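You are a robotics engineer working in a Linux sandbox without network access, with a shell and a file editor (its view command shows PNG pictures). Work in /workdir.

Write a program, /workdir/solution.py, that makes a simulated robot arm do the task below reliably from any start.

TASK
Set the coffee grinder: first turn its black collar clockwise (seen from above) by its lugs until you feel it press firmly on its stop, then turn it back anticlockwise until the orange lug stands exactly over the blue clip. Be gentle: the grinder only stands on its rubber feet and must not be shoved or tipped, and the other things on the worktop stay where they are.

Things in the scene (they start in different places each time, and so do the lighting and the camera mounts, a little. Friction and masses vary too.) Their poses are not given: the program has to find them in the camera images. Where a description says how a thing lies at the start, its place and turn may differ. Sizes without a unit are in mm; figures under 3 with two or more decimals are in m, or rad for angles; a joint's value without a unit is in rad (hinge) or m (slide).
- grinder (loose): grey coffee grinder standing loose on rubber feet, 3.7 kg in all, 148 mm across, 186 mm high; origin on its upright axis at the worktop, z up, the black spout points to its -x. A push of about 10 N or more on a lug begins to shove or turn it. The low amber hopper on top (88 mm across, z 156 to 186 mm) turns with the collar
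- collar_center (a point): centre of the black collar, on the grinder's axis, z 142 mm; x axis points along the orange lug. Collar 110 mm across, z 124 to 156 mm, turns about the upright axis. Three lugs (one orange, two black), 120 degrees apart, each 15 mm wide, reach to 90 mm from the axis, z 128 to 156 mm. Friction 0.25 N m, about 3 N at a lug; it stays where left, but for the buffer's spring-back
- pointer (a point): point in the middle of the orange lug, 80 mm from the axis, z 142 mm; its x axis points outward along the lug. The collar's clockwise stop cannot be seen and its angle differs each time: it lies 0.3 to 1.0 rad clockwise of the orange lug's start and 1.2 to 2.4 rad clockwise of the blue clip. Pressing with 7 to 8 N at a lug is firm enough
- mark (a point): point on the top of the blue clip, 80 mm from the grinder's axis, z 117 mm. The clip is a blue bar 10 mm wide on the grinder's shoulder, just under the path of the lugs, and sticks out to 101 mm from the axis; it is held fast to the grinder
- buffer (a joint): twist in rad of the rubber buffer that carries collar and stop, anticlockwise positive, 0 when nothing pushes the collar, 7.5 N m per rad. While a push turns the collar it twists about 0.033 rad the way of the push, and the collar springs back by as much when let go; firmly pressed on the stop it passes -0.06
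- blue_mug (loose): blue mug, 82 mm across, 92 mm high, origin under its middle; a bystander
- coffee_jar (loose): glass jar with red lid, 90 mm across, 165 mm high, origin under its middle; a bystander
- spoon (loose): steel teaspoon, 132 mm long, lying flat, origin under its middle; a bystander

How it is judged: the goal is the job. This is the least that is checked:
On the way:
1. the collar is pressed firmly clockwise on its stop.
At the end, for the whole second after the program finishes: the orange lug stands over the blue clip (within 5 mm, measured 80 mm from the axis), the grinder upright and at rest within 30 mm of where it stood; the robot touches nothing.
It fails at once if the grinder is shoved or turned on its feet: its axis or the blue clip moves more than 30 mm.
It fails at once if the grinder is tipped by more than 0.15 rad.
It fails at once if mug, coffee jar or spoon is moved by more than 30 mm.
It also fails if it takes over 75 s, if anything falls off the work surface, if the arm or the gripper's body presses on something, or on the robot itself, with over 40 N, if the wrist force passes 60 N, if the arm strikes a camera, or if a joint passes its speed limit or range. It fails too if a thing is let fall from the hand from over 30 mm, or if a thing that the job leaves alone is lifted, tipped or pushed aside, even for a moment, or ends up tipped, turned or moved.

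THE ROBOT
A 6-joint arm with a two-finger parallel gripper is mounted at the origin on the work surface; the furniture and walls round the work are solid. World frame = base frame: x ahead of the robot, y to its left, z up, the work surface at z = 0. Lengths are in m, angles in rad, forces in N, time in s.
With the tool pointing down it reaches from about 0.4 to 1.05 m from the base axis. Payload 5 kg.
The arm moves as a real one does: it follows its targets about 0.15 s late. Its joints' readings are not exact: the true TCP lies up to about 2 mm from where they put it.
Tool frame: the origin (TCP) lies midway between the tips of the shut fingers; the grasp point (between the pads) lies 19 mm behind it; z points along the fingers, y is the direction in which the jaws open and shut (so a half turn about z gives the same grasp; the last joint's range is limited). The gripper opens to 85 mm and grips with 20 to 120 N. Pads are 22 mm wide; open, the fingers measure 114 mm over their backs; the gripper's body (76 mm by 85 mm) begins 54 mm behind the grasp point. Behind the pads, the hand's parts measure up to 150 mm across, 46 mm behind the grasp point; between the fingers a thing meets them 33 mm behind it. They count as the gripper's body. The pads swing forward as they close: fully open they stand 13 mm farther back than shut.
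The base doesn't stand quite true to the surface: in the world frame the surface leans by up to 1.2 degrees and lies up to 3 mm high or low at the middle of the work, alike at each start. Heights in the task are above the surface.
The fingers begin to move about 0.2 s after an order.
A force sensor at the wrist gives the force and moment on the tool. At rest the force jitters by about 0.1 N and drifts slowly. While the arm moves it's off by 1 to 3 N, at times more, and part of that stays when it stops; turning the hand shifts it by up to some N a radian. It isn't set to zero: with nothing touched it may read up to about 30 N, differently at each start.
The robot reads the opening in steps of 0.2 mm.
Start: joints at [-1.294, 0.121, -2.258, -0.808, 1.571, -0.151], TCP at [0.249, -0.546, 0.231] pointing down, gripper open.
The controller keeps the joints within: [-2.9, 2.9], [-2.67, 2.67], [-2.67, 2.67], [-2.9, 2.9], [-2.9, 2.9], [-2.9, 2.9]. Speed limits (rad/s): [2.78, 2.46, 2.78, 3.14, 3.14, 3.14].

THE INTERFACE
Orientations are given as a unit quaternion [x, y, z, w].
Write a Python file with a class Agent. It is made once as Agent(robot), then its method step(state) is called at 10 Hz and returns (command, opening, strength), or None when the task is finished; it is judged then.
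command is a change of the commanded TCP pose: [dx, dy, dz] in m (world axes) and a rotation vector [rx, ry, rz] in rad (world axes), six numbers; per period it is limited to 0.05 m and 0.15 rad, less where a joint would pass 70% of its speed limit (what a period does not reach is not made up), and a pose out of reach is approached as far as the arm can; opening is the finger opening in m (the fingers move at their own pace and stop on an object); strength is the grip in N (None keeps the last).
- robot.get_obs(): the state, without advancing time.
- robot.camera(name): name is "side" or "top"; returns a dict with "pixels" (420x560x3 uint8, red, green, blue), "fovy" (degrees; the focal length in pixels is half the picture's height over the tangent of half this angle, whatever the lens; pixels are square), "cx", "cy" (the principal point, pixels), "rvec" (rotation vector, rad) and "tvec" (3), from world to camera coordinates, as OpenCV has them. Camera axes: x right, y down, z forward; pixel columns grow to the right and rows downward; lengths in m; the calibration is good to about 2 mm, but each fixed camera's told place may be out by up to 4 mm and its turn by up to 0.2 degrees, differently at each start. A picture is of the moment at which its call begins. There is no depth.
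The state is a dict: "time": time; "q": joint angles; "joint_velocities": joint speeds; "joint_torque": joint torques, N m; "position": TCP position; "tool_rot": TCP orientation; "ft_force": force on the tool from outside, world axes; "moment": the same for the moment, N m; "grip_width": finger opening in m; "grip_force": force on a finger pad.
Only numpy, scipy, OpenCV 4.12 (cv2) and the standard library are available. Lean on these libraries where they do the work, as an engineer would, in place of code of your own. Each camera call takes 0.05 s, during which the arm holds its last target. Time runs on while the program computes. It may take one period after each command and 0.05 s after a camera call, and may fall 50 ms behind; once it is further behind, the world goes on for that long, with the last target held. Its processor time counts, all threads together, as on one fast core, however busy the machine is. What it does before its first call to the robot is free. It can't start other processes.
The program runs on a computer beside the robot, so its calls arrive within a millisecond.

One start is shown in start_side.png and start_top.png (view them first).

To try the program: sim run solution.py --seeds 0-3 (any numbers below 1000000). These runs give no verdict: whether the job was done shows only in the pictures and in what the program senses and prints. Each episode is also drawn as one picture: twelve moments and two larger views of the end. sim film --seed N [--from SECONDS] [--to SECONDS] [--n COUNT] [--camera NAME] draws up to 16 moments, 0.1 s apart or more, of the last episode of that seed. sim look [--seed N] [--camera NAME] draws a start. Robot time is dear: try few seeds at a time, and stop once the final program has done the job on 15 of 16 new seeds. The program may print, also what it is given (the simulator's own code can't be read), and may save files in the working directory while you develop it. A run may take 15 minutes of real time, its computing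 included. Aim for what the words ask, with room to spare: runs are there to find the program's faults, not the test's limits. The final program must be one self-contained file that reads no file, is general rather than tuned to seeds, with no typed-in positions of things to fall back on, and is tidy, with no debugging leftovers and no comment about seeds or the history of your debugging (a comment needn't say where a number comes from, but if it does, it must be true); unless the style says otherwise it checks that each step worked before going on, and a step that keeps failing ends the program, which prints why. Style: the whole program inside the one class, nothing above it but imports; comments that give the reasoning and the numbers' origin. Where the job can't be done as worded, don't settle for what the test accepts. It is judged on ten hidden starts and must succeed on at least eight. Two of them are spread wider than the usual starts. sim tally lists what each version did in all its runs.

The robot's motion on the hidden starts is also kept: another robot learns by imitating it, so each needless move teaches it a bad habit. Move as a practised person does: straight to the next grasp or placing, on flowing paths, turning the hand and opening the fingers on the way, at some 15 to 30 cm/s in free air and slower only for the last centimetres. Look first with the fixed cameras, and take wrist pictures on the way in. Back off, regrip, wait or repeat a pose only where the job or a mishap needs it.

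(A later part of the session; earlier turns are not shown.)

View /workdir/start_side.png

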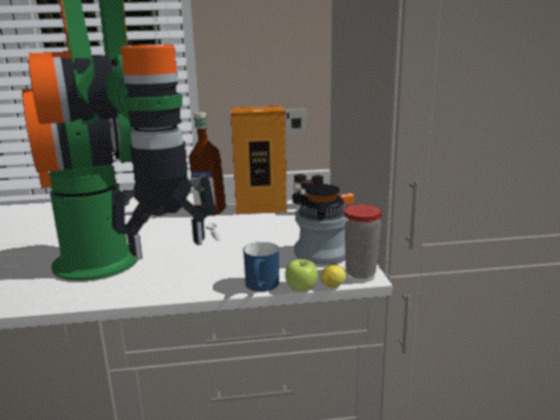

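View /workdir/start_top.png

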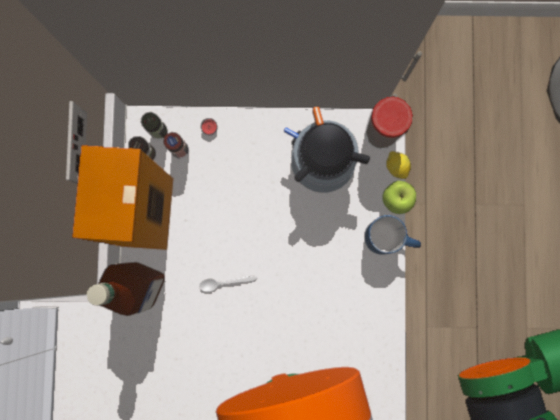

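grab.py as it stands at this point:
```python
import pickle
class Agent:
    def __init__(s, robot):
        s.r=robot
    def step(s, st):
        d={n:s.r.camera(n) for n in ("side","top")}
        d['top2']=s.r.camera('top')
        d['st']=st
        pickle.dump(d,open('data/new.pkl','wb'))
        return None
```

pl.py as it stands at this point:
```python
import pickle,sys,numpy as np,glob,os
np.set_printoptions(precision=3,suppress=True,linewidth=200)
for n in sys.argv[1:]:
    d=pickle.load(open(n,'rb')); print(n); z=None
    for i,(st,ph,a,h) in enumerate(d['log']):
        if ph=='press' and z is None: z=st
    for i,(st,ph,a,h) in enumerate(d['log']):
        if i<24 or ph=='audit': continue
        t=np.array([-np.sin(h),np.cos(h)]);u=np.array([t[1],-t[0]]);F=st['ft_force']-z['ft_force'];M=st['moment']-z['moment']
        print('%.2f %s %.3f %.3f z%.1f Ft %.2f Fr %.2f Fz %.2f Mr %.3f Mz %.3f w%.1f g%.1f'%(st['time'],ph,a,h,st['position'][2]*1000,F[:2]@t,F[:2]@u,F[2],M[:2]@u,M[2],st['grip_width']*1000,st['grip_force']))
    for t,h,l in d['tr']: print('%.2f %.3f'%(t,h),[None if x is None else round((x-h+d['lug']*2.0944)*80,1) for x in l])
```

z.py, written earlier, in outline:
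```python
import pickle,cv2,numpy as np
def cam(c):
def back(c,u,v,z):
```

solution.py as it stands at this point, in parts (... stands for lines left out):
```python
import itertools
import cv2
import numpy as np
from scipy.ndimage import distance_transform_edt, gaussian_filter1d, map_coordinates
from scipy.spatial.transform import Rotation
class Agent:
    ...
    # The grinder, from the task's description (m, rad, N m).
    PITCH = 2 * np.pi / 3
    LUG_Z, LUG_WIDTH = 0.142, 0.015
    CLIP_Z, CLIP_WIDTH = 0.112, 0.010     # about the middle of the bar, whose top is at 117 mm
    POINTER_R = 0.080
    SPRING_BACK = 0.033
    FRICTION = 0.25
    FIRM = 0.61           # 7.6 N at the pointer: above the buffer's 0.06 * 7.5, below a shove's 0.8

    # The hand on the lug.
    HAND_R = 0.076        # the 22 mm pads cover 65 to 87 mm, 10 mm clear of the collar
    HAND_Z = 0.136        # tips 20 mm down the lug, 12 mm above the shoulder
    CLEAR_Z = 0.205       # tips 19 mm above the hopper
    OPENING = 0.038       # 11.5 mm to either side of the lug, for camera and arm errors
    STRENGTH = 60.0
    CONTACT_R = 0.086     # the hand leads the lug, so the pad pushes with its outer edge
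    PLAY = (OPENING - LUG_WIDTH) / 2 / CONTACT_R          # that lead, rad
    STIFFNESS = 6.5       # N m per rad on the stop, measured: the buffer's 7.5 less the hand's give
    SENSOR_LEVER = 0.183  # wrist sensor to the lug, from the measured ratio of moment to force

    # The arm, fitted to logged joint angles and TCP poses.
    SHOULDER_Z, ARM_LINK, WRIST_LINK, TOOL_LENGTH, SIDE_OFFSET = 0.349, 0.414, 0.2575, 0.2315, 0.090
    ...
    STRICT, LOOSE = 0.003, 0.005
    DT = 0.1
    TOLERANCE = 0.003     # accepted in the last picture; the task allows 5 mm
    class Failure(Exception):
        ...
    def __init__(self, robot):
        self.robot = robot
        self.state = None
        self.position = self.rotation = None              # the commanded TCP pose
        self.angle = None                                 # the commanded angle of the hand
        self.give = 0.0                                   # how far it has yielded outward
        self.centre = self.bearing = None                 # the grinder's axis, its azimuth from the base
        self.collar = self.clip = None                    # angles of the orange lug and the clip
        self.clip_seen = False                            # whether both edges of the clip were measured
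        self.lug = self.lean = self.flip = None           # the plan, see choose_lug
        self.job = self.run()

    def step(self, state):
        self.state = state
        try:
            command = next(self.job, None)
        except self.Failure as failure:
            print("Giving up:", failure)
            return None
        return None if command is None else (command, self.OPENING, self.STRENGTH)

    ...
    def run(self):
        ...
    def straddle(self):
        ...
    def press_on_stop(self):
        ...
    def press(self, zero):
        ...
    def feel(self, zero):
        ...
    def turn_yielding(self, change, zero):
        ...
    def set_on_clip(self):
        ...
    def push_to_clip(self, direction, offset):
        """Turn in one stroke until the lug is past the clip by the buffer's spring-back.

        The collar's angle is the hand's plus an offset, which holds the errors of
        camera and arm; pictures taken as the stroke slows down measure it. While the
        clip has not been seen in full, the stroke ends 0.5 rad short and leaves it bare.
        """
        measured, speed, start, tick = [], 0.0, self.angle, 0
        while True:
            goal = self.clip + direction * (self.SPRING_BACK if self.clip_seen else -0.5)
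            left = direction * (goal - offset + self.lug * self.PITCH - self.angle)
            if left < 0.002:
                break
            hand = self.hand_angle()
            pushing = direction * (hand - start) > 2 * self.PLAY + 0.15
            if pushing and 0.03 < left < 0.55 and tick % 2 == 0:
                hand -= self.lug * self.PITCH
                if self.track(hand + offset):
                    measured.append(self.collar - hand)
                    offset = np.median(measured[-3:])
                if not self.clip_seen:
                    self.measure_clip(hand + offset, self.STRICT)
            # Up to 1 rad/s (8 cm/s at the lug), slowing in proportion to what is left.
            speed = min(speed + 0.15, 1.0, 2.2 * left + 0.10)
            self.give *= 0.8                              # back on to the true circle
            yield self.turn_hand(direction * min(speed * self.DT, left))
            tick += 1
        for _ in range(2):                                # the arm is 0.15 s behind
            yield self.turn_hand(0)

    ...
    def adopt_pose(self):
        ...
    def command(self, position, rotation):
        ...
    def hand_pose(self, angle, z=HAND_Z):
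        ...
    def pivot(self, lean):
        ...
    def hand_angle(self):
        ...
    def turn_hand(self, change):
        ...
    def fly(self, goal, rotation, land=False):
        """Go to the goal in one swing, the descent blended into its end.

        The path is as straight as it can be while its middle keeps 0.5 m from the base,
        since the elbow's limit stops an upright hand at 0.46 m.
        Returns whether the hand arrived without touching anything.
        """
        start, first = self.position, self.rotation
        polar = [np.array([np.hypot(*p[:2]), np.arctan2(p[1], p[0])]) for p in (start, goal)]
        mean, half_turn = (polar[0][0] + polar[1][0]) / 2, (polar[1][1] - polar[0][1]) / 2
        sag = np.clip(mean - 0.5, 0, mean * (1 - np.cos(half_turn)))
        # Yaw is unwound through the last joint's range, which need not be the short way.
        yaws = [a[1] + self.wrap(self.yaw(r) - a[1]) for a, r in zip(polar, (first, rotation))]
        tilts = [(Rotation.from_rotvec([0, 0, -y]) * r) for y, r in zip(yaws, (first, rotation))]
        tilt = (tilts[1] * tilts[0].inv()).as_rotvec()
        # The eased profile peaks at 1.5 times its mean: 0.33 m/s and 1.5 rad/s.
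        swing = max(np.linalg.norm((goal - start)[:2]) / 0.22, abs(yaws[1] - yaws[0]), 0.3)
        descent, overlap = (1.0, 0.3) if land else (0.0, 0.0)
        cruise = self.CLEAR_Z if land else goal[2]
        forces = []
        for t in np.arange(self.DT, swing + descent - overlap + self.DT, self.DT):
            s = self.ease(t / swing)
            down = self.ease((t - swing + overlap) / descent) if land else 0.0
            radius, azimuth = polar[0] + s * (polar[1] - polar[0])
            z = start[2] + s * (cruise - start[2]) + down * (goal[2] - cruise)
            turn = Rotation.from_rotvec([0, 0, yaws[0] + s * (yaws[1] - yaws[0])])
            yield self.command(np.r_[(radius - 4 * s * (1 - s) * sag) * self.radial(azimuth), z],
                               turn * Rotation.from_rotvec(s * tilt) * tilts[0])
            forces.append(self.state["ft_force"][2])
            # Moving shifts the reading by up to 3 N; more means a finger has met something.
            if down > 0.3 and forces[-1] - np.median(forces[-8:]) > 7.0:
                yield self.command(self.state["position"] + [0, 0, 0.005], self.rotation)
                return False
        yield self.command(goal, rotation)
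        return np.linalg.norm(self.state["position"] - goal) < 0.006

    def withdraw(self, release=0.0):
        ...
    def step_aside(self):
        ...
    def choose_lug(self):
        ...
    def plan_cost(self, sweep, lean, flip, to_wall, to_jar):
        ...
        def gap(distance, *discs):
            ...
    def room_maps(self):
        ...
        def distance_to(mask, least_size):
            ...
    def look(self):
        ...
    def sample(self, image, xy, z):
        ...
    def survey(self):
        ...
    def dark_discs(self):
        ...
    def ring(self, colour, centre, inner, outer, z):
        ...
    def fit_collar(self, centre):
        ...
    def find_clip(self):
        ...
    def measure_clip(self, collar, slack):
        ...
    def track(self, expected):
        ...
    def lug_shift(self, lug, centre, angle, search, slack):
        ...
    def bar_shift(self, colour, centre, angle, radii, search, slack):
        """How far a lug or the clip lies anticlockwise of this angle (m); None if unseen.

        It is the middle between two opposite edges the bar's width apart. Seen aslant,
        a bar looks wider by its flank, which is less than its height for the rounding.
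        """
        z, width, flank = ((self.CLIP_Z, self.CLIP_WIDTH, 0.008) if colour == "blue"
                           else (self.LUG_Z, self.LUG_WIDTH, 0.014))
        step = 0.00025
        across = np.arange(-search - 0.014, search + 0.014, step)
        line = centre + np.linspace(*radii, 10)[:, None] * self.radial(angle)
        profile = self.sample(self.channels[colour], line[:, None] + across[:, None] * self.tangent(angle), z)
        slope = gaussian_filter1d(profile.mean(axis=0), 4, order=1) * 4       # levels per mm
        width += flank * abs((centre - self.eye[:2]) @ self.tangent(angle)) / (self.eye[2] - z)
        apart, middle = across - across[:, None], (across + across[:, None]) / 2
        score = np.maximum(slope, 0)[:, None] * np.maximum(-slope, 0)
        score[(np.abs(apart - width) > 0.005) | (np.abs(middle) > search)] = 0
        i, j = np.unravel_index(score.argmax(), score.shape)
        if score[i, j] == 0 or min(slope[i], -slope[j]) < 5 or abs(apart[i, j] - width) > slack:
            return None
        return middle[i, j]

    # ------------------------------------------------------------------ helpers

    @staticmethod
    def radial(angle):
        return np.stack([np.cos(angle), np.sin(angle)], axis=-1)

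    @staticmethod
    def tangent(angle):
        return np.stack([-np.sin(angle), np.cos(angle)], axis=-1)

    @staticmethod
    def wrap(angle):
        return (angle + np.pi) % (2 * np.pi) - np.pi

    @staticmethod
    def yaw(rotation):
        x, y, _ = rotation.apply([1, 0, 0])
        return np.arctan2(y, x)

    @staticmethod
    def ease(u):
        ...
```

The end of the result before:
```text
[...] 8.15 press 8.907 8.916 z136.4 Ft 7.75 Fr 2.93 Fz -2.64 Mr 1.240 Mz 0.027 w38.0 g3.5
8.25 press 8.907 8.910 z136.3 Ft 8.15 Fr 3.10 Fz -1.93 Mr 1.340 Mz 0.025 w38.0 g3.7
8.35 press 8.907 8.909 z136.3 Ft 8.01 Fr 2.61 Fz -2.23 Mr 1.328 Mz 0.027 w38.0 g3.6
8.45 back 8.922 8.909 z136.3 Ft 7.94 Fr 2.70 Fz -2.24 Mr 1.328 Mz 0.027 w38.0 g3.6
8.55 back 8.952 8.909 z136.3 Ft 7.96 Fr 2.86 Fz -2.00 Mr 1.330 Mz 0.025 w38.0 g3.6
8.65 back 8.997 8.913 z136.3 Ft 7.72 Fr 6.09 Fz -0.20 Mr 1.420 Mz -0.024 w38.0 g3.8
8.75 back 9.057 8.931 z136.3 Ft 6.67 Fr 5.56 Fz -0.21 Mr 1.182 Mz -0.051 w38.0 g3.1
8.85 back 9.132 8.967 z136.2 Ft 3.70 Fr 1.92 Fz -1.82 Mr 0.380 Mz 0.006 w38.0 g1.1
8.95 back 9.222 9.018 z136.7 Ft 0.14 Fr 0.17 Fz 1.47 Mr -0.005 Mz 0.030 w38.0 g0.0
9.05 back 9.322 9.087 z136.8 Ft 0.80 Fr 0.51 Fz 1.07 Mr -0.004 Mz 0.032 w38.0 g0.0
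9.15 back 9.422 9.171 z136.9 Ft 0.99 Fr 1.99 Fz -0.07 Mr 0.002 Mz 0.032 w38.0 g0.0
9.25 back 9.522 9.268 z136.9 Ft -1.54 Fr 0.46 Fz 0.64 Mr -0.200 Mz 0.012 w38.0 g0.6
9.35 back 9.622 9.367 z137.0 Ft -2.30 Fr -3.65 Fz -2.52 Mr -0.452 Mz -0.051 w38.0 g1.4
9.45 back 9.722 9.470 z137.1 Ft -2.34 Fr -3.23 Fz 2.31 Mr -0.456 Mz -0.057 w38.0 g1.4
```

```bash
cd /workdir; python3 - <<'E'
s=open('solution.py').read()
a="            self.give *= 0.8                              # back on to the true circle\n"
assert a in s
s=s.replace(a,"            if direction * (self.angle - start) > 0.15:   # off the stop: back on to the true circle\n                self.give *= 0.7\n")
s=s.replace("# 7.6 N at the pointer: above the buffer's 0.06 * 7.5, below a shove's 0.8","# 7.6 N at 80 mm; the buffer needs 0.06 * 7.5 = 0.45, and 0.8 would shove")
open('solution.py','w').write(s)
E
sim run solution.py --seeds 200-207 | grep -v printed
```

```text
seed 200: ran (13.4 s)
  peaks (forces smoothed over 0.04 s; joint_speed as a share of its limit): {'wrist_N': 8.68, 'joint_speed': 0.31}
    Pressed on the stop with 0.63 N m.
    Set: the orange lug is +1.2 mm from the clip.
seed 201: ran (12.85 s, 0.05 s of it while the program computed)
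  peaks (forces smoothed over 0.04 s; joint_speed as a share of its limit): {'wrist_N': 9.62, 'joint_speed': 0.33}
    Pressed on the stop with 0.65 N m.
    Set: the orange lug is +0.0 mm from the clip.
seed 202: ran (13.65 s, 0.05 s of it while the program computed)
  peaks (forces smoothed over 0.04 s; joint_speed as a share of its limit): {'wrist_N': 8.07, 'joint_speed': 0.3}
    Pressed on the stop with 0.59 N m.
    Set: the orange lug is +0.1 mm from the clip.
seed 203: ran (14.6 s, 0.05 s of it while the program computed)
  peaks (forces smoothed over 0.04 s; joint_speed as a share of its limit): {'wrist_N': 8.88, 'joint_speed': 0.31}
    Pressed on the stop with 0.66 N m.
    Set: the orange lug is -0.3 mm from the clip.
seed 204: ran (14.45 s)
  peaks (forces smoothed over 0.04 s; joint_speed as a share of its limit): {'wrist_N': 6.69, 'joint_speed': 0.29}
    Pressed on the stop with 0.58 N m.
    Set: the orange lug is -0.7 mm from the clip.
seed 205: ran (13.5 s)
  peaks (forces smoothed over 0.04 s; joint_speed as a share of its limit): {'wrist_N': 8.01, 'joint_speed': 0.3}
    Pressed on the stop with 0.63 N m.
    Set: the orange lug is +0.3 mm from the clip.
seed 206: ran (13.6 s)
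  peaks (forces smoothed over 0.04 s; joint_speed as a share of its limit): {'wrist_N': 7.46, 'joint_speed': 0.3}
    Pressed on the stop with 0.62 N m.
    Set: the orange lug is +1.0 mm from the clip.
seed 207: ran (14.3 s)
  peaks (forces smoothed over 0.04 s; joint_speed as a share of its limit): {'wrist_N': 8.59, 'joint_speed': 0.29}
    Pressed on the stop with 0.65 N m.
    Set: the orange lug is +0.4 mm from the clip.
seed 200 drawn, picture: /workdir/pics/film_49_200.png
seed 201 drawn, picture: /workdir/pics/film_49_201.png
seed 202 drawn, picture: /workdir/pics/film_49_202.png
seed 203 drawn, picture: /workdir/pics/film_49_203.png
seed 204 drawn, picture: /workdir/pics/film_49_204.png
seed 205 drawn, picture: /workdir/pics/film_49_205.png
seed 206 drawn, picture: /workdir/pics/film_49_206.png
seed 207 drawn, picture: /workdir/pics/film_49_207.png
8 run
```

```bash
cd /workdir; sim run solution.py --seeds 208-215 | grep -v printed; python3 - <<'E'
import cv2,glob,numpy as np
ims=[]
for s in range(200,216):
    im=cv2.imread(sorted(glob.glob(f'pics/film_*_{s}.png'))[-1])[675:]
    t=np.hstack([im[80:330,170:450],im[130:380,800:1040]]).copy(); cv2.putText(t,str(s),(5,20),0,.7,(0,255,0),2); ims.append(t)
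cv2.imwrite('z.png',np.vstack([np.hstack(ims[i:i+4]) for i in range(0,16,4)]))
E
```

View /workdir/z.png

```text
seed 208: ran (14.2 s)
  peaks (forces smoothed over 0.04 s; joint_speed as a share of its limit): {'wrist_N': 7.34, 'joint_speed': 0.28}
    Pressed on the stop with 0.64 N m.
    Set: the orange lug is +0.1 mm from the clip.
seed 209: ran (14.5 s)
  peaks (forces smoothed over 0.04 s; joint_speed as a share of its limit): {'wrist_N': 8.54, 'joint_speed': 0.3}
    Pressed on the stop with 0.64 N m.
    Set: the orange lug is +0.8 mm from the clip.
seed 210: ran (13.5 s)
  peaks (forces smoothed over 0.04 s; joint_speed as a share of its limit): {'wrist_N': 7.34, 'joint_speed': 0.3}
    Pressed on the stop with 0.62 N m.
    Set: the orange lug is +2.5 mm from the clip.
seed 211: ran (15.0 s)
  peaks (forces smoothed over 0.04 s; joint_speed as a share of its limit): {'wrist_N': 8.01, 'joint_speed': 0.32}
    Pressed on the stop with 0.61 N m.
    Set: the orange lug is +1.0 mm from the clip.
seed 212: ran (1.45 s)
  peaks (forces smoothed over 0.04 s; joint_speed as a share of its limit): {'wrist_N': 0.03, 'joint_speed': 0.0}
    Giving up: the grinder's collar with its three lugs is not found
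seed 213: ran (15.0 s, 0.05 s of it while the program computed)
  peaks (forces smoothed over 0.04 s; joint_speed as a share of its limit): {'wrist_N': 8.51, 'joint_speed': 0.31}
    Pressed on the stop with 0.62 N m.
    Set: the orange lug is +0.0 mm from the clip.
seed 214: ran (15.2 s)
  peaks (forces smoothed over 0.04 s; joint_speed as a share of its limit): {'wrist_N': 8.24, 'joint_speed': 0.31}
    Pressed on the stop with 0.60 N m.
    Set: the orange lug is +0.8 mm from the clip.
seed 215: ran (12.7 s)
  peaks (forces smoothed over 0.04 s; joint_speed as a share of its limit): {'wrist_N': 7.53, 'joint_speed': 0.28}
    Pressed on the stop with 0.65 N m.
    Set: the orange lug is -0.5 mm from the clip.
seed 208 drawn, picture: /workdir/pics/film_57_208.png
seed 209 drawn, picture: /workdir/pics/film_57_209.png
seed 210 drawn, picture: /workdir/pics/film_57_210.png
seed 211 drawn, picture: /workdir/pics/film_57_211.png
seed 213 drawn, picture: /workdir/pics/film_57_213.png
seed 214 drawn, picture: /workdir/pics/film_57_214.png
seed 215 drawn, picture: /workdir/pics/film_57_215.png
8 run
Traceback (most recent call last):
  File "<stdin>", line 4, in <module>
IndexError: list index out of range
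```

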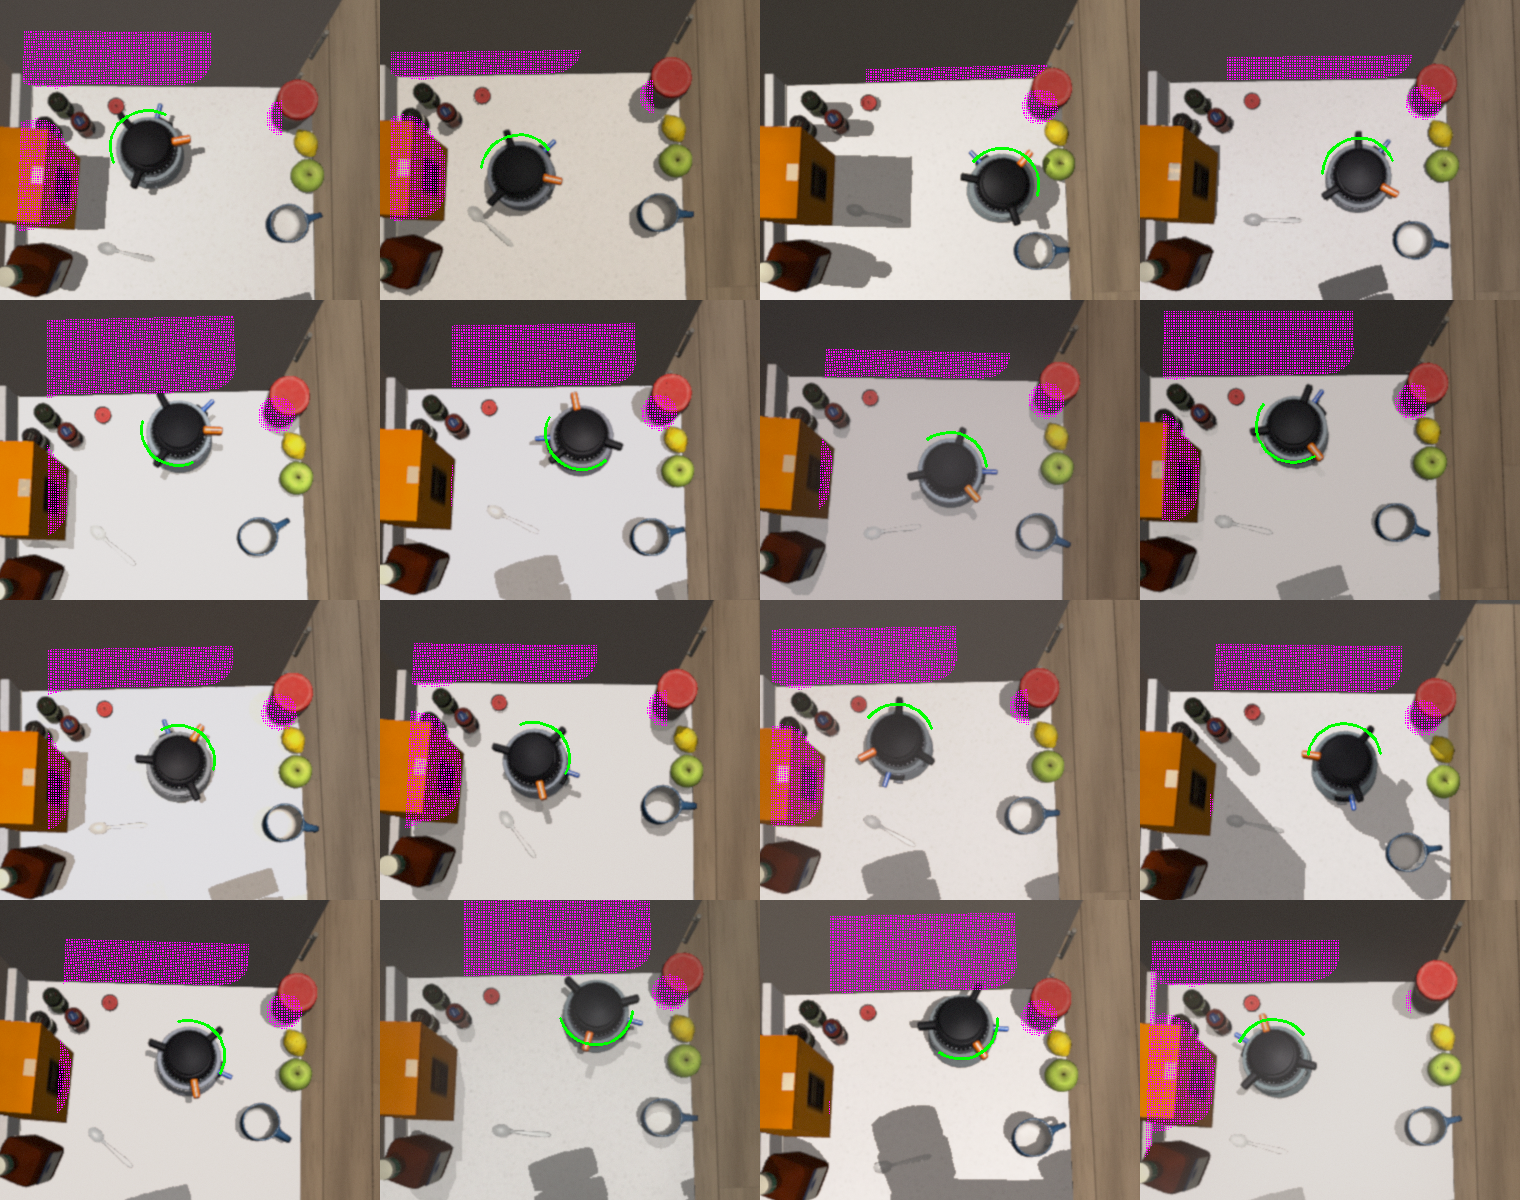

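```bash
cd /workdir; cp solution.py v3.py; sim run grab.py --seeds 212 | head -1; mv data/new.pkl data/s16.pkl; rm logs/*; sim run dev.py --seeds 210; python3 pl.py logs/* | tail -28; python3 - <<'E'
import pickle,glob,numpy as np,cv2
src=open('solution.py').read().replace("        if score[i, j] == 0 or","        print(colour,centre.round(3),round(angle,2),search,round(middle[i,j]*1000,1),round((apart[i,j]-width)*1000,1),round(min(slope[i],-slope[j]),1))\n        if score[i, j] == 0 or")
exec(src)
class Rb:
    def __init__(s,d): s.d=d
    def camera(s,n): return s.d[n]
d=pickle.load(open('data/s16.pkl','rb'));a=Agent(Rb(d));a.look()
for c in list(a.dark_discs())[:4]: print(a.fit_collar(c))
L=pickle.load(open(glob.glob('logs/*')[0],'rb'))
cv2.imwrite('z.png',np.hstack([cv2.resize(p[50:290,170:420,::-1],None,fx=2.5,fy=2.5,interpolation=cv2.INTER_CUBIC) for p in (d['top']['pixels'],L['pics'][-2][2],L['pics'][-1][2])]))
E
```

View /workdir/z.png

```text
seed 212: ran (1.45 s)
seed 210: ran (15.35 s)
  peaks (forces smoothed over 0.04 s; joint_speed as a share of its limit): {'wrist_N': 7.34, 'joint_speed': 0.3}
  printed:
    Pressed on the stop with 0.62 N m.
    press True [ 0.62 -3.05] give -3.7
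    Set: the orange lug is +2.5 mm from the clip.
    seen at start True tracks [2, 2, 2, 2, 2]
    AUDIT t=12.2 lug 0 lean 0.00 ok True moved [0.7 0.1] err 2.1 mm; clip tip 0.6
    /workdir/logs/485_125.pkl
seed 210 drawn, picture: /workdir/pics/film_59_210.png
1 run
9.65 back 1.285 1.010 z136.7 Ft -4.30 Fr 4.72 Fz -1.23 Mr -0.800 Mz 0.166 w38.0 g1.9
9.75 back 1.385 1.112 z136.7 Ft -4.67 Fr 4.87 Fz -1.17 Mr -0.803 Mz 0.172 w38.0 g1.9
9.85 back 1.485 1.215 z136.7 Ft -5.33 Fr 3.64 Fz -2.93 Mr -0.799 Mz 0.180 w38.0 g1.9
10.00 back 1.585 1.352 z136.7 Ft -3.54 Fr 2.82 Fz -3.73 Mr -0.747 Mz 0.172 w38.0 g1.8
10.10 back 1.668 1.427 z136.8 Ft -4.04 Fr 3.07 Fz -2.37 Mr -0.702 Mz 0.152 w38.0 g1.8
10.25 back 1.730 1.556 z136.6 Ft -4.77 Fr 4.43 Fz -2.29 Mr -0.746 Mz 0.179 w38.0 g1.9
10.35 back 1.779 1.623 z136.7 Ft -3.59 Fr 1.08 Fz -3.72 Mr -0.639 Mz 0.139 w38.0 g1.8
10.50 back 1.814 1.714 z136.6 Ft -4.45 Fr 1.29 Fz -3.89 Mr -0.627 Mz 0.142 w38.0 g1.7
10.60 back 1.842 1.753 z136.6 Ft -2.89 Fr -0.43 Fz -4.50 Mr -0.580 Mz 0.117 w38.0 g1.7
10.75 back 1.859 1.805 z136.5 Ft -2.81 Fr -0.81 Fz -2.81 Mr -0.548 Mz 0.109 w38.0 g1.6
10.85 back 1.873 1.827 z136.6 Ft -2.46 Fr -2.68 Fz -1.91 Mr -0.497 Mz 0.073 w38.0 g1.5
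10.95 back 1.875 1.846 z136.6 Ft -2.26 Fr -4.15 Fz -1.60 Mr -0.489 Mz 0.067 w38.0 g1.5
11.05 back 1.875 1.862 z136.6 Ft -2.75 Fr -4.74 Fz -0.54 Mr -0.476 Mz 0.055 w38.0 g1.4
11.15 back 1.875 1.871 z136.6 Ft -2.66 Fr -3.99 Fz -0.75 Mr -0.492 Mz 0.066 w38.0 g1.4
11.25 up 1.861 1.872 z136.7 Ft -2.58 Fr -3.82 Fz -0.57 Mr -0.495 Mz 0.055 w38.0 g1.4
11.35 up 1.828 1.872 z136.7 Ft -2.53 Fr -3.87 Fz -0.61 Mr -0.477 Mz 0.055 w38.0 g1.4
11.45 up 1.789 1.874 z136.5 Ft -2.44 Fr -2.20 Fz 2.50 Mr -0.570 Mz 0.084 w38.0 g1.5
11.55 up 1.755 1.872 z136.7 Ft -2.30 Fr -1.72 Fz -1.94 Mr -0.417 Mz 0.103 w38.0 g1.2
11.65 up 1.742 1.847 z141.8 Ft -0.05 Fr -0.12 Fz -1.95 Mr -0.015 Mz 0.146 w38.0 g0.0
11.75 up 1.742 1.806 z153.4 Ft 0.10 Fr 0.59 Fz -0.58 Mr -0.019 Mz 0.145 w38.0 g0.0
11.85 up 1.742 1.769 z168.9 Ft -2.12 Fr -0.28 Fz 1.20 Mr -0.024 Mz 0.150 w38.0 g0.0
11.95 up 1.742 1.748 z184.8 Ft 0.82 Fr 0.87 Fz 0.66 Mr -0.018 Mz 0.146 w38.0 g0.0
12.05 up 1.742 1.735 z198.1 Ft 0.38 Fr 0.59 Fz 1.43 Mr -0.003 Mz 0.157 w38.0 g0.0
9.85 1.215 [None, np.float64(-12.9), np.float64(-12.6)]
10.10 1.427 [None, np.float64(-11.1), np.float64(-11.0)]
10.35 1.623 [None, np.float64(-9.7), np.float64(-9.3)]
10.60 1.753 [None, np.float64(-8.0), np.float64(-8.2)]
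12.15 1.727 [None, np.float64(2.2), np.float64(2.2)]
orange [0.291 0.336] 1.87 0.02 2.5 -4.6 0.3
black [0.291 0.336] 3.96 0.02 3.5 4.8 1.2
black [0.291 0.336] 6.06 0.02 -4.9 -4.0 0.2
False
orange [ 0.537 -0.06 ] 0.35 0.02 -4.4 -1.6 18.1
black [ 0.537 -0.06 ] 2.44 0.02 -5.4 0.2 3.5
black [ 0.537 -0.06 ] 4.54 0.02 7.6 0.3 25.4
False
orange [ 0.054 -0.385] 1.33 0.02 -7.2 4.2 0.2
black [ 0.054 -0.385] 3.42 0.02 4.9 -1.9 0.6
black [ 0.054 -0.385] 5.52 0.02 5.0 -2.5 3.2
False
orange [ 0.03  -0.148] 0.61 0.02 -34.0 -15.0 0.0
black [ 0.03  -0.148] 2.71 0.02 19.9 4.8 0.0
black [ 0.03  -0.148] 4.8 0.02 -34.0 -17.9 -0.0
False
```

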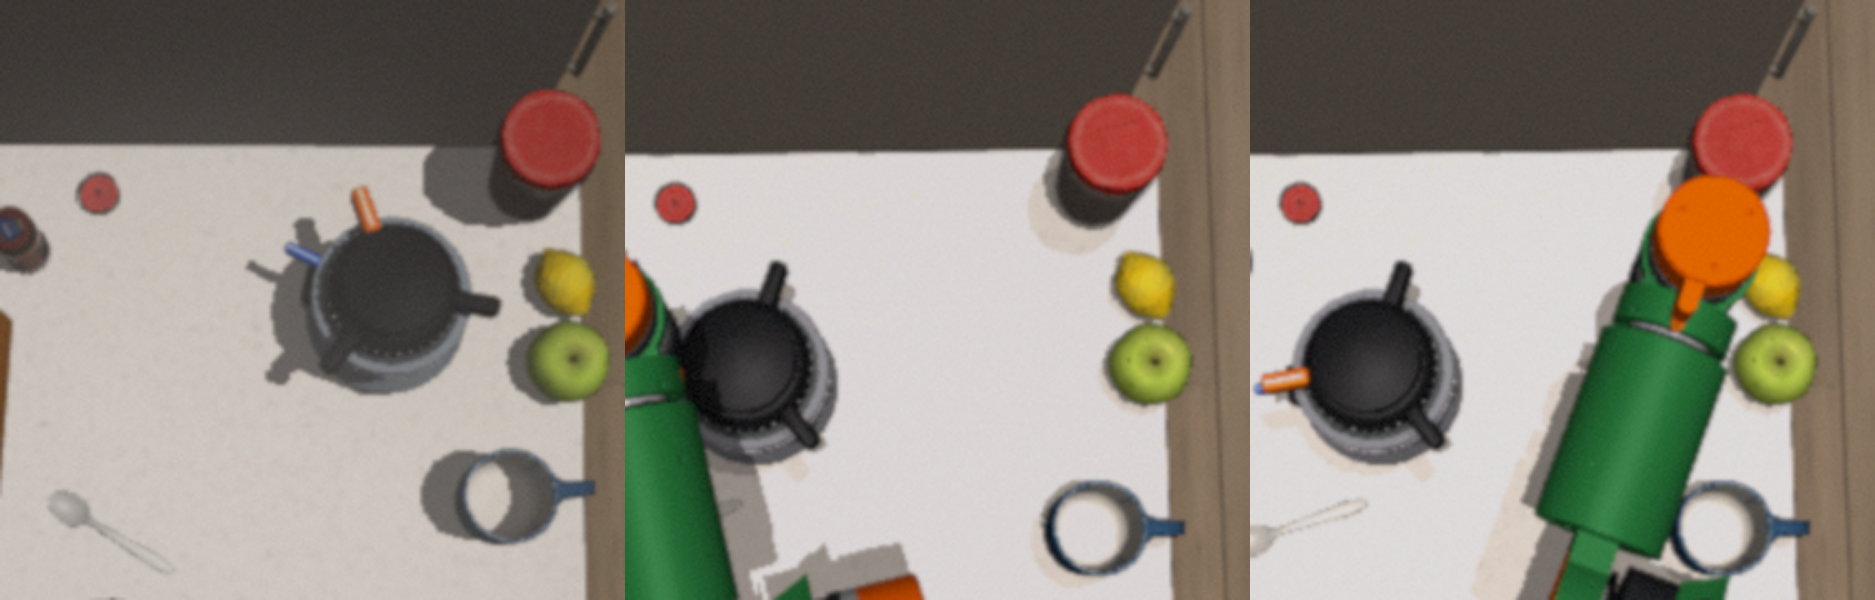

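```bash
cd /workdir; python3 - <<'E'
s=open('solution.py').read()
def rep(a,b):
    global s
    assert s.count(a)==1,a
    s=s.replace(a,b)
rep('''        if score[i, j] == 0 or min(slope[i], -slope[j]) < 5 or''','''        # A black lug over shadow can be as faint as 3 levels per mm; the noise is below 1.
        faintest = 2 if colour == "black" else 5
        if score[i, j] == 0 or min(slope[i], -slope[j]) < faintest or''')
rep('''                    measured.append(self.collar - hand)
                    offset = np.median(measured[-3:])
''','''                    measured.append((hand, self.collar - hand))
                    offset = self.extrapolate(measured[-4:], goal - offset)
''')
rep('''        camera and arm; pictures taken as the stroke slows down measure it. While the
        clip has not been seen in full, the stroke ends 0.5 rad short and leaves it bare.
''','''        camera and arm and changes slowly along the arc; pictures taken as the stroke
        slows down measure it. While the clip has not been seen in full, the stroke
        ends 0.5 rad short and leaves it bare.
''')
rep('''    @staticmethod
    def ease''','''    @staticmethod
    def extrapolate(points, x):
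        """Straight-line fit at x; its slope is damped while the points span under 0.1."""
        xs, ys = np.transpose(points)
        spread = xs - xs.mean()
        return ys.mean() + (spread @ ys) / (spread @ spread + 0.01) * (x - xs.mean())

    @staticmethod
    def ease''')
rep("    OPENING = 0.038       # 11.5 mm to either side of the lug, for camera and arm errors\n",
"    LANDING_OPENING = 0.048     # 16.5 mm to either side of the lug, for camera and arm errors\n    OPENING = 0.038       # while turning: less play, yet never a grip\n")
rep("(command, self.OPENING, self.STRENGTH)","(command, self.opening, self.STRENGTH)")
rep("        self.angle = None  ","        self.opening = self.LANDING_OPENING\n        self.angle = None  ")
rep("            radius, azimuth = polar[0]","            self.opening = self.OPENING if down > 0.7 else self.LANDING_OPENING\n            radius, azimuth = polar[0]")
open('solution.py','w').write(s)
E
mkdir -p looks; for s in $(seq 300 359); do p=$(sim look --seed $s --camera top | sed 's/picture: //'); mv $p looks/$s.png; done; ls looks | wc -l
cat > off3.py <<'E'
import pickle,glob,numpy as np,cv2
from z import proj
src=open('solution.py').read().replace("        if score[i, j] == 0 or","        W.append((round(float(apart[i,j]-width)*1000,1),round(float(min(slope[i],-slope[j])),1)))\n        if score[i, j] == 0 or")
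exec(src)
class Rb:
    def __init__(s,d): s.d=d
    def camera(s,n): return s.d[n]
d=pickle.load(open('data/s16.pkl','rb'));ims=[]
for n in [None]+sorted(glob.glob('looks/*')):
    if n: d['top']['pixels']=cv2.imread(n)[:,:,::-1].copy()
    W=[];a=Agent(Rb(d))
    try: a.survey()
    except Exception as e: print(n,e);continue
    a.choose_lug();w,j=a.room_maps()
    low = max(a.collar - 1.0, a.clip - 2.4) - a.PLAY - 0.08;high = a.clip + a.PLAY + a.SPRING_BACK
    sw=np.linspace(low,high,15)+a.lug*a.PITCH
    print(n,a.centre.round(3),'%.2f'%(a.clip-a.collar),a.clip_seen,'lean %.2f cost %.1f'%(a.lean,a.plan_cost(sw,a.lean,a.flip,w,j)),W[-4:])
    im=d['top']['pixels'][:,:,::-1].copy();u,v=proj(d['top'],np.r_[a.centre,.14]).astype(int);K=2;H=58
    im=cv2.resize(im[v-H:v+H,u-H:u+H],None,fx=K,fy=K,interpolation=cv2.INTER_CUBIC)
    P=lambda xy,z:((proj(d['top'],np.c_[xy,np.full(len(xy),z)])-[u-H,v-H]+.5)*K).astype(np.int32)
    for an,z,r in [(a.collar+k*a.PITCH,.142,.09) for k in range(3)]+[(a.clip,.112,.11)]: cv2.polylines(im,[P(np.array([a.centre,a.centre+r*a.radial(an)]),z)],False,(0,255,0),1)
    cv2.polylines(im,[P(a.centre+.1*a.radial(sw),.14)],False,(255,0,255),1);ims.append(im)
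cv2.imwrite('z.png',np.vstack([np.hstack(ims[i:i+10]) for i in range(0,len(ims)//10*10,10)]))
E
python3 off3.py
```

View /workdir/z.png

```text
60
None [ 0.546 -0.061] 0.79 True lean 0.00 cost 0.1 [(-1.9, 18.0), (0.9, 2.6), (0.2, 24.7), (-1.4, 13.5)]
looks/300.png [0.451 0.039] 1.22 True lean 0.22 cost 1.1 [(-0.2, 17.9), (0.6, 8.3), (0.2, 27.7), (-0.7, 15.4)]
looks/301.png [0.557 0.044] 1.34 True lean -0.04 cost 0.3 [(1.9, 20.0), (-1.0, 34.4), (-0.1, 19.5), (-1.1, 16.4)]
looks/302.png [0.515 0.105] 1.04 True lean 0.00 cost 0.2 [(1.1, 24.5), (-0.9, 31.7), (-1.2, 32.5), (0.1, 16.0)]
looks/303.png [ 0.507 -0.057] 0.78 True lean 0.00 cost 0.1 [(0.6, 20.9), (0.9, 14.9), (-0.8, 35.4), (2.5, 15.6)]
looks/304.png [0.545 0.101] 1.05 True lean 0.04 cost 0.4 [(-0.1, 17.6), (-0.6, 27.4), (1.0, 21.5), (-1.6, 13.2)]
looks/305.png [0.436 0.141] 1.17 True lean 0.14 cost 0.7 [(0.8, 21.5), (0.3, 21.6), (0.1, 25.4), (0.2, 17.3)]
looks/306.png [0.4   0.103] 0.75 True lean 0.32 cost 1.4 [(-0.7, 20.5), (0.4, 8.7), (-0.2, 25.2), (-1.3, 15.5)]
looks/307.png [0.53  0.198] 1.03 True lean 0.00 cost 0.3 [(-2.9, 12.5), (0.4, 8.3), (-0.3, 18.3), (-0.5, 10.3)]
looks/308.png [0.484 0.169] 0.78 True lean -0.04 cost 0.5 [(0.7, 22.7), (-0.1, 20.6), (-0.8, 23.8), (1.7, 15.2)]
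looks/309.png [0.508 0.097] 1.36 True lean 0.00 cost 0.2 [(-0.4, 20.4), (-1.6, 28.0), (-0.3, 22.8), (-0.5, 17.4)]
looks/310.png [0.424 0.129] 1.20 True lean 0.18 cost 0.9 [(1.9, 23.0), (-0.1, 18.1), (0.3, 26.7), (0.5, 15.4)]
looks/311.png [0.483 0.15 ] 1.21 True lean 0.00 cost 0.2 [(1.3, 21.8), (0.0, 22.2), (-1.2, 28.9), (-0.6, 13.1)]
looks/312.png [ 0.49  -0.065] 1.32 True lean 0.14 cost 0.8 [(-0.4, 21.4), (0.8, 15.4), (-0.2, 36.7), (0.6, 15.6)]
looks/313.png [0.522 0.05 ] 1.25 True lean 0.00 cost 0.1 [(1.3, 23.5), (-0.6, 25.7), (-0.1, 33.2), (-0.6, 16.2)]
looks/314.png [0.572 0.079] 1.40 True lean 0.00 cost 0.2 [(-0.5, 16.2), (0.2, 30.1), (2.5, 8.4), (-0.9, 14.0)]
looks/315.png [0.535 0.02 ] 1.26 True lean 0.00 cost 0.1 [(0.5, 20.9), (0.7, 18.2), (1.0, 14.9), (-0.2, 16.3)]
looks/316.png [0.577 0.075] 1.64 True lean 0.00 cost 0.2 [(2.1, 19.9), (-0.3, 10.1), (-0.4, 25.0), (0.6, 12.9)]
looks/317.png [0.483 0.062] 0.99 True lean 0.00 cost 0.2 [(0.3, 17.9), (-0.0, 29.7), (-0.2, 11.7), (0.0, 16.1)]
looks/318.png [0.515 0.033] 0.89 True lean 0.00 cost 0.1 [(-1.1, 20.7), (-0.7, 26.7), (0.7, 12.2), (-0.9, 17.0)]
looks/319.png [0.409 0.07 ] 1.03 True lean 0.22 cost 1.1 [(0.6, 22.9), (0.0, 15.6), (-0.2, 20.9), (0.7, 16.0)]
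looks/320.png [0.46  0.072] 0.98 True lean 0.00 cost 0.1 [(0.8, 22.5), (-0.6, 31.2), (0.2, 21.7), (0.2, 14.8)]
looks/321.png [0.509 0.147] 1.23 True lean 0.00 cost 0.1 [(-0.7, 22.1), (-0.2, 30.7), (0.5, 12.0), (-0.3, 15.7)]
looks/322.png [0.51  0.178] 0.83 True lean 0.09 cost 0.6 [(-1.7, 15.3), (0.9, 9.4), (0.6, 24.7), (-0.1, 15.6)]
looks/323.png [0.439 0.081] 1.43 True lean 0.22 cost 1.2 [(-0.1, 21.5), (-0.2, 14.7), (-0.3, 31.2), (0.3, 17.4)]
looks/324.png [0.421 0.061] 1.63 True lean 0.22 cost 1.0 [(0.6, 23.1), (-1.0, 33.4), (-0.4, 18.8), (0.3, 17.7)]
looks/325.png [0.56  0.115] 1.10 True lean 0.00 cost 0.2 [(1.0, 23.4), (-0.1, 28.6), (0.8, 23.9), (-1.3, 16.2)]
looks/326.png [0.413 0.035] 1.32 True lean 0.36 cost 1.6 [(0.4, 23.2), (-0.4, 22.5), (-0.3, 16.4), (0.2, 17.2)]
looks/327.png [0.505 0.018] 0.49 True lean 0.00 cost 0.2 [(1.1, 23.4), (-1.2, 32.3), (-0.8, 31.0), (-0.2, 16.1)]
looks/328.png [ 0.554 -0.003] 1.06 True lean 0.00 cost 0.2 [(0.4, 19.8), (-0.0, 25.1), (0.7, 10.0), (-0.0, 13.9)]
looks/329.png [ 0.532 -0.014] 0.97 True lean -0.09 cost 0.5 [(-0.3, 15.7), (0.2, 25.8), (2.6, 3.6), (-0.7, 14.6)]
looks/330.png [ 0.532 -0.018] 1.42 True lean 0.00 cost 0.1 [(0.1, 19.6), (0.8, 18.7), (0.6, 13.1), (-0.9, 17.4)]
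looks/331.png [0.496 0.097] 0.70 True lean 0.00 cost 0.1 [(0.0, 22.3), (-0.9, 13.9), (-0.1, 19.9), (-1.2, 14.6)]
looks/332.png [0.529 0.066] 0.81 True lean 0.00 cost 0.1 [(0.1, 22.0), (-0.5, 28.9), (0.8, 23.3), (-1.2, 15.9)]
looks/333.png [0.463 0.146] 2.09 False lean 0.18 cost 0.9 [(1.1, 9.1), (0.2, 17.2), (0.4, 13.5), (1.3, 9.0)]
looks/334.png [0.543 0.063] 1.12 True lean 0.09 cost 0.6 [(-0.8, 17.1), (0.6, 10.8), (-0.7, 29.0), (1.4, 15.5)]
looks/335.png [0.531 0.065] 0.89 True lean 0.00 cost 0.1 [(0.3, 20.1), (0.5, 9.9), (0.0, 29.9), (-0.2, 15.6)]
looks/336.png [ 0.521 -0.017] 1.10 True lean 0.00 cost 0.2 [(1.6, 26.2), (-0.2, 34.5), (-0.6, 23.8), (0.0, 16.4)]
looks/337.png [ 0.527 -0.078] 0.89 True lean 0.00 cost 0.1 [(-1.0, 18.5), (1.7, 6.4), (-0.1, 16.5), (-1.3, 14.4)]
looks/338.png [0.504 0.16 ] 0.48 True lean 0.00 cost 0.1 [(-0.6, 21.5), (0.5, 15.5), (-0.6, 29.2), (-0.0, 15.7)]
looks/339.png [0.512 0.047] 1.57 True lean 0.00 cost 0.2 [(-0.3, 23.3), (0.8, 21.3), (-0.1, 23.3), (0.0, 16.4)]
looks/340.png [0.547 0.005] 0.67 True lean 0.00 cost 0.2 [(-0.8, 18.2), (1.2, 9.9), (0.0, 18.4), (-0.2, 15.1)]
looks/341.png [0.461 0.13 ] 1.14 True lean 0.00 cost 0.2 [(-0.4, 19.1), (1.0, 11.8), (-0.6, 24.6), (0.6, 15.6)]
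looks/342.png [0.541 0.05 ] 1.27 True lean 0.00 cost 0.1 [(0.1, 24.5), (-1.2, 30.6), (-0.4, 24.0), (-1.3, 16.1)]
looks/343.png [ 0.467 -0.017] 1.28 True lean 0.14 cost 0.7 [(-1.1, 17.8), (-0.7, 20.9), (0.1, 9.0), (0.0, 13.1)]
looks/344.png [0.463 0.081] 1.22 True lean 0.18 cost 0.9 [(1.0, 22.0), (-1.2, 34.9), (-0.3, 17.5), (0.7, 14.1)]
looks/345.png [0.522 0.081] 1.22 True lean 0.00 cost 0.1 [(1.9, 18.8), (-0.3, 23.2), (-0.3, 18.7), (-0.8, 14.2)]
looks/346.png [0.567 0.056] 1.10 True lean 0.00 cost 0.2 [(0.2, 20.2), (0.5, 10.5), (-0.1, 28.7), (-0.5, 12.4)]
looks/347.png [ 0.571 -0.041] 1.22 True lean 0.00 cost 0.2 [(0.5, 22.9), (-0.2, 20.0), (-1.2, 29.6), (1.3, 15.0)]
looks/348.png [0.471 0.063] 0.66 True lean 0.04 cost 0.5 [(1.9, 25.6), (-1.0, 35.0), (0.4, 21.7), (1.4, 17.5)]
looks/349.png [0.503 0.17 ] 0.69 True lean 0.00 cost 0.1 [(2.0, 23.0), (-1.3, 34.1), (-0.8, 21.4), (-0.5, 15.8)]
looks/350.png [ 0.524 -0.029] 1.21 True lean 0.00 cost 0.1 [(0.7, 25.2), (0.0, 25.6), (-0.7, 34.8), (1.0, 16.5)]
looks/351.png [0.506 0.03 ] 1.03 True lean 0.00 cost 0.3 [(-0.3, 20.0), (-0.3, 29.8), (0.5, 9.2), (0.2, 17.9)]
looks/352.png [ 0.447 -0.066] 0.55 True lean 0.27 cost 1.3 [(-1.0, 20.3), (0.6, 8.2), (-0.9, 27.8), (0.2, 15.8)]
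looks/353.png [0.511 0.1  ] 0.97 True lean 0.00 cost 0.1 [(0.6, 23.4), (-0.5, 9.2), (-0.6, 28.9), (-0.7, 10.2)]
looks/354.png [0.432 0.006] 2.09 False lean 0.32 cost 1.4 [(0.1, 27.7), (0.1, 16.8), (0.5, 7.5), (0.1, 27.5)]
looks/355.png [0.516 0.11 ] 1.28 True lean 0.00 cost 0.1 [(-2.1, 17.4), (1.0, 9.2), (-0.6, 24.3), (0.7, 14.3)]
looks/356.png [0.538 0.059] 1.23 True lean 0.00 cost 0.2 [(1.4, 24.1), (-0.8, 21.4), (-0.2, 30.4), (-0.7, 13.5)]
looks/357.png [ 0.487 -0.022] 1.31 True lean 0.00 cost 0.1 [(0.5, 21.0), (0.8, 18.3), (0.7, 12.8), (-0.8, 16.3)]
looks/358.png [0.473 0.093] 1.23 True lean 0.09 cost 0.5 [(0.5, 20.9), (0.4, 15.9), (-0.1, 15.8), (-0.3, 15.0)]
looks/359.png [0.429 0.122] 1.31 True lean 0.22 cost 1.1 [(1.7, 20.7), (-0.7, 15.1), (-0.5, 17.2), (-0.3, 16.5)]
```

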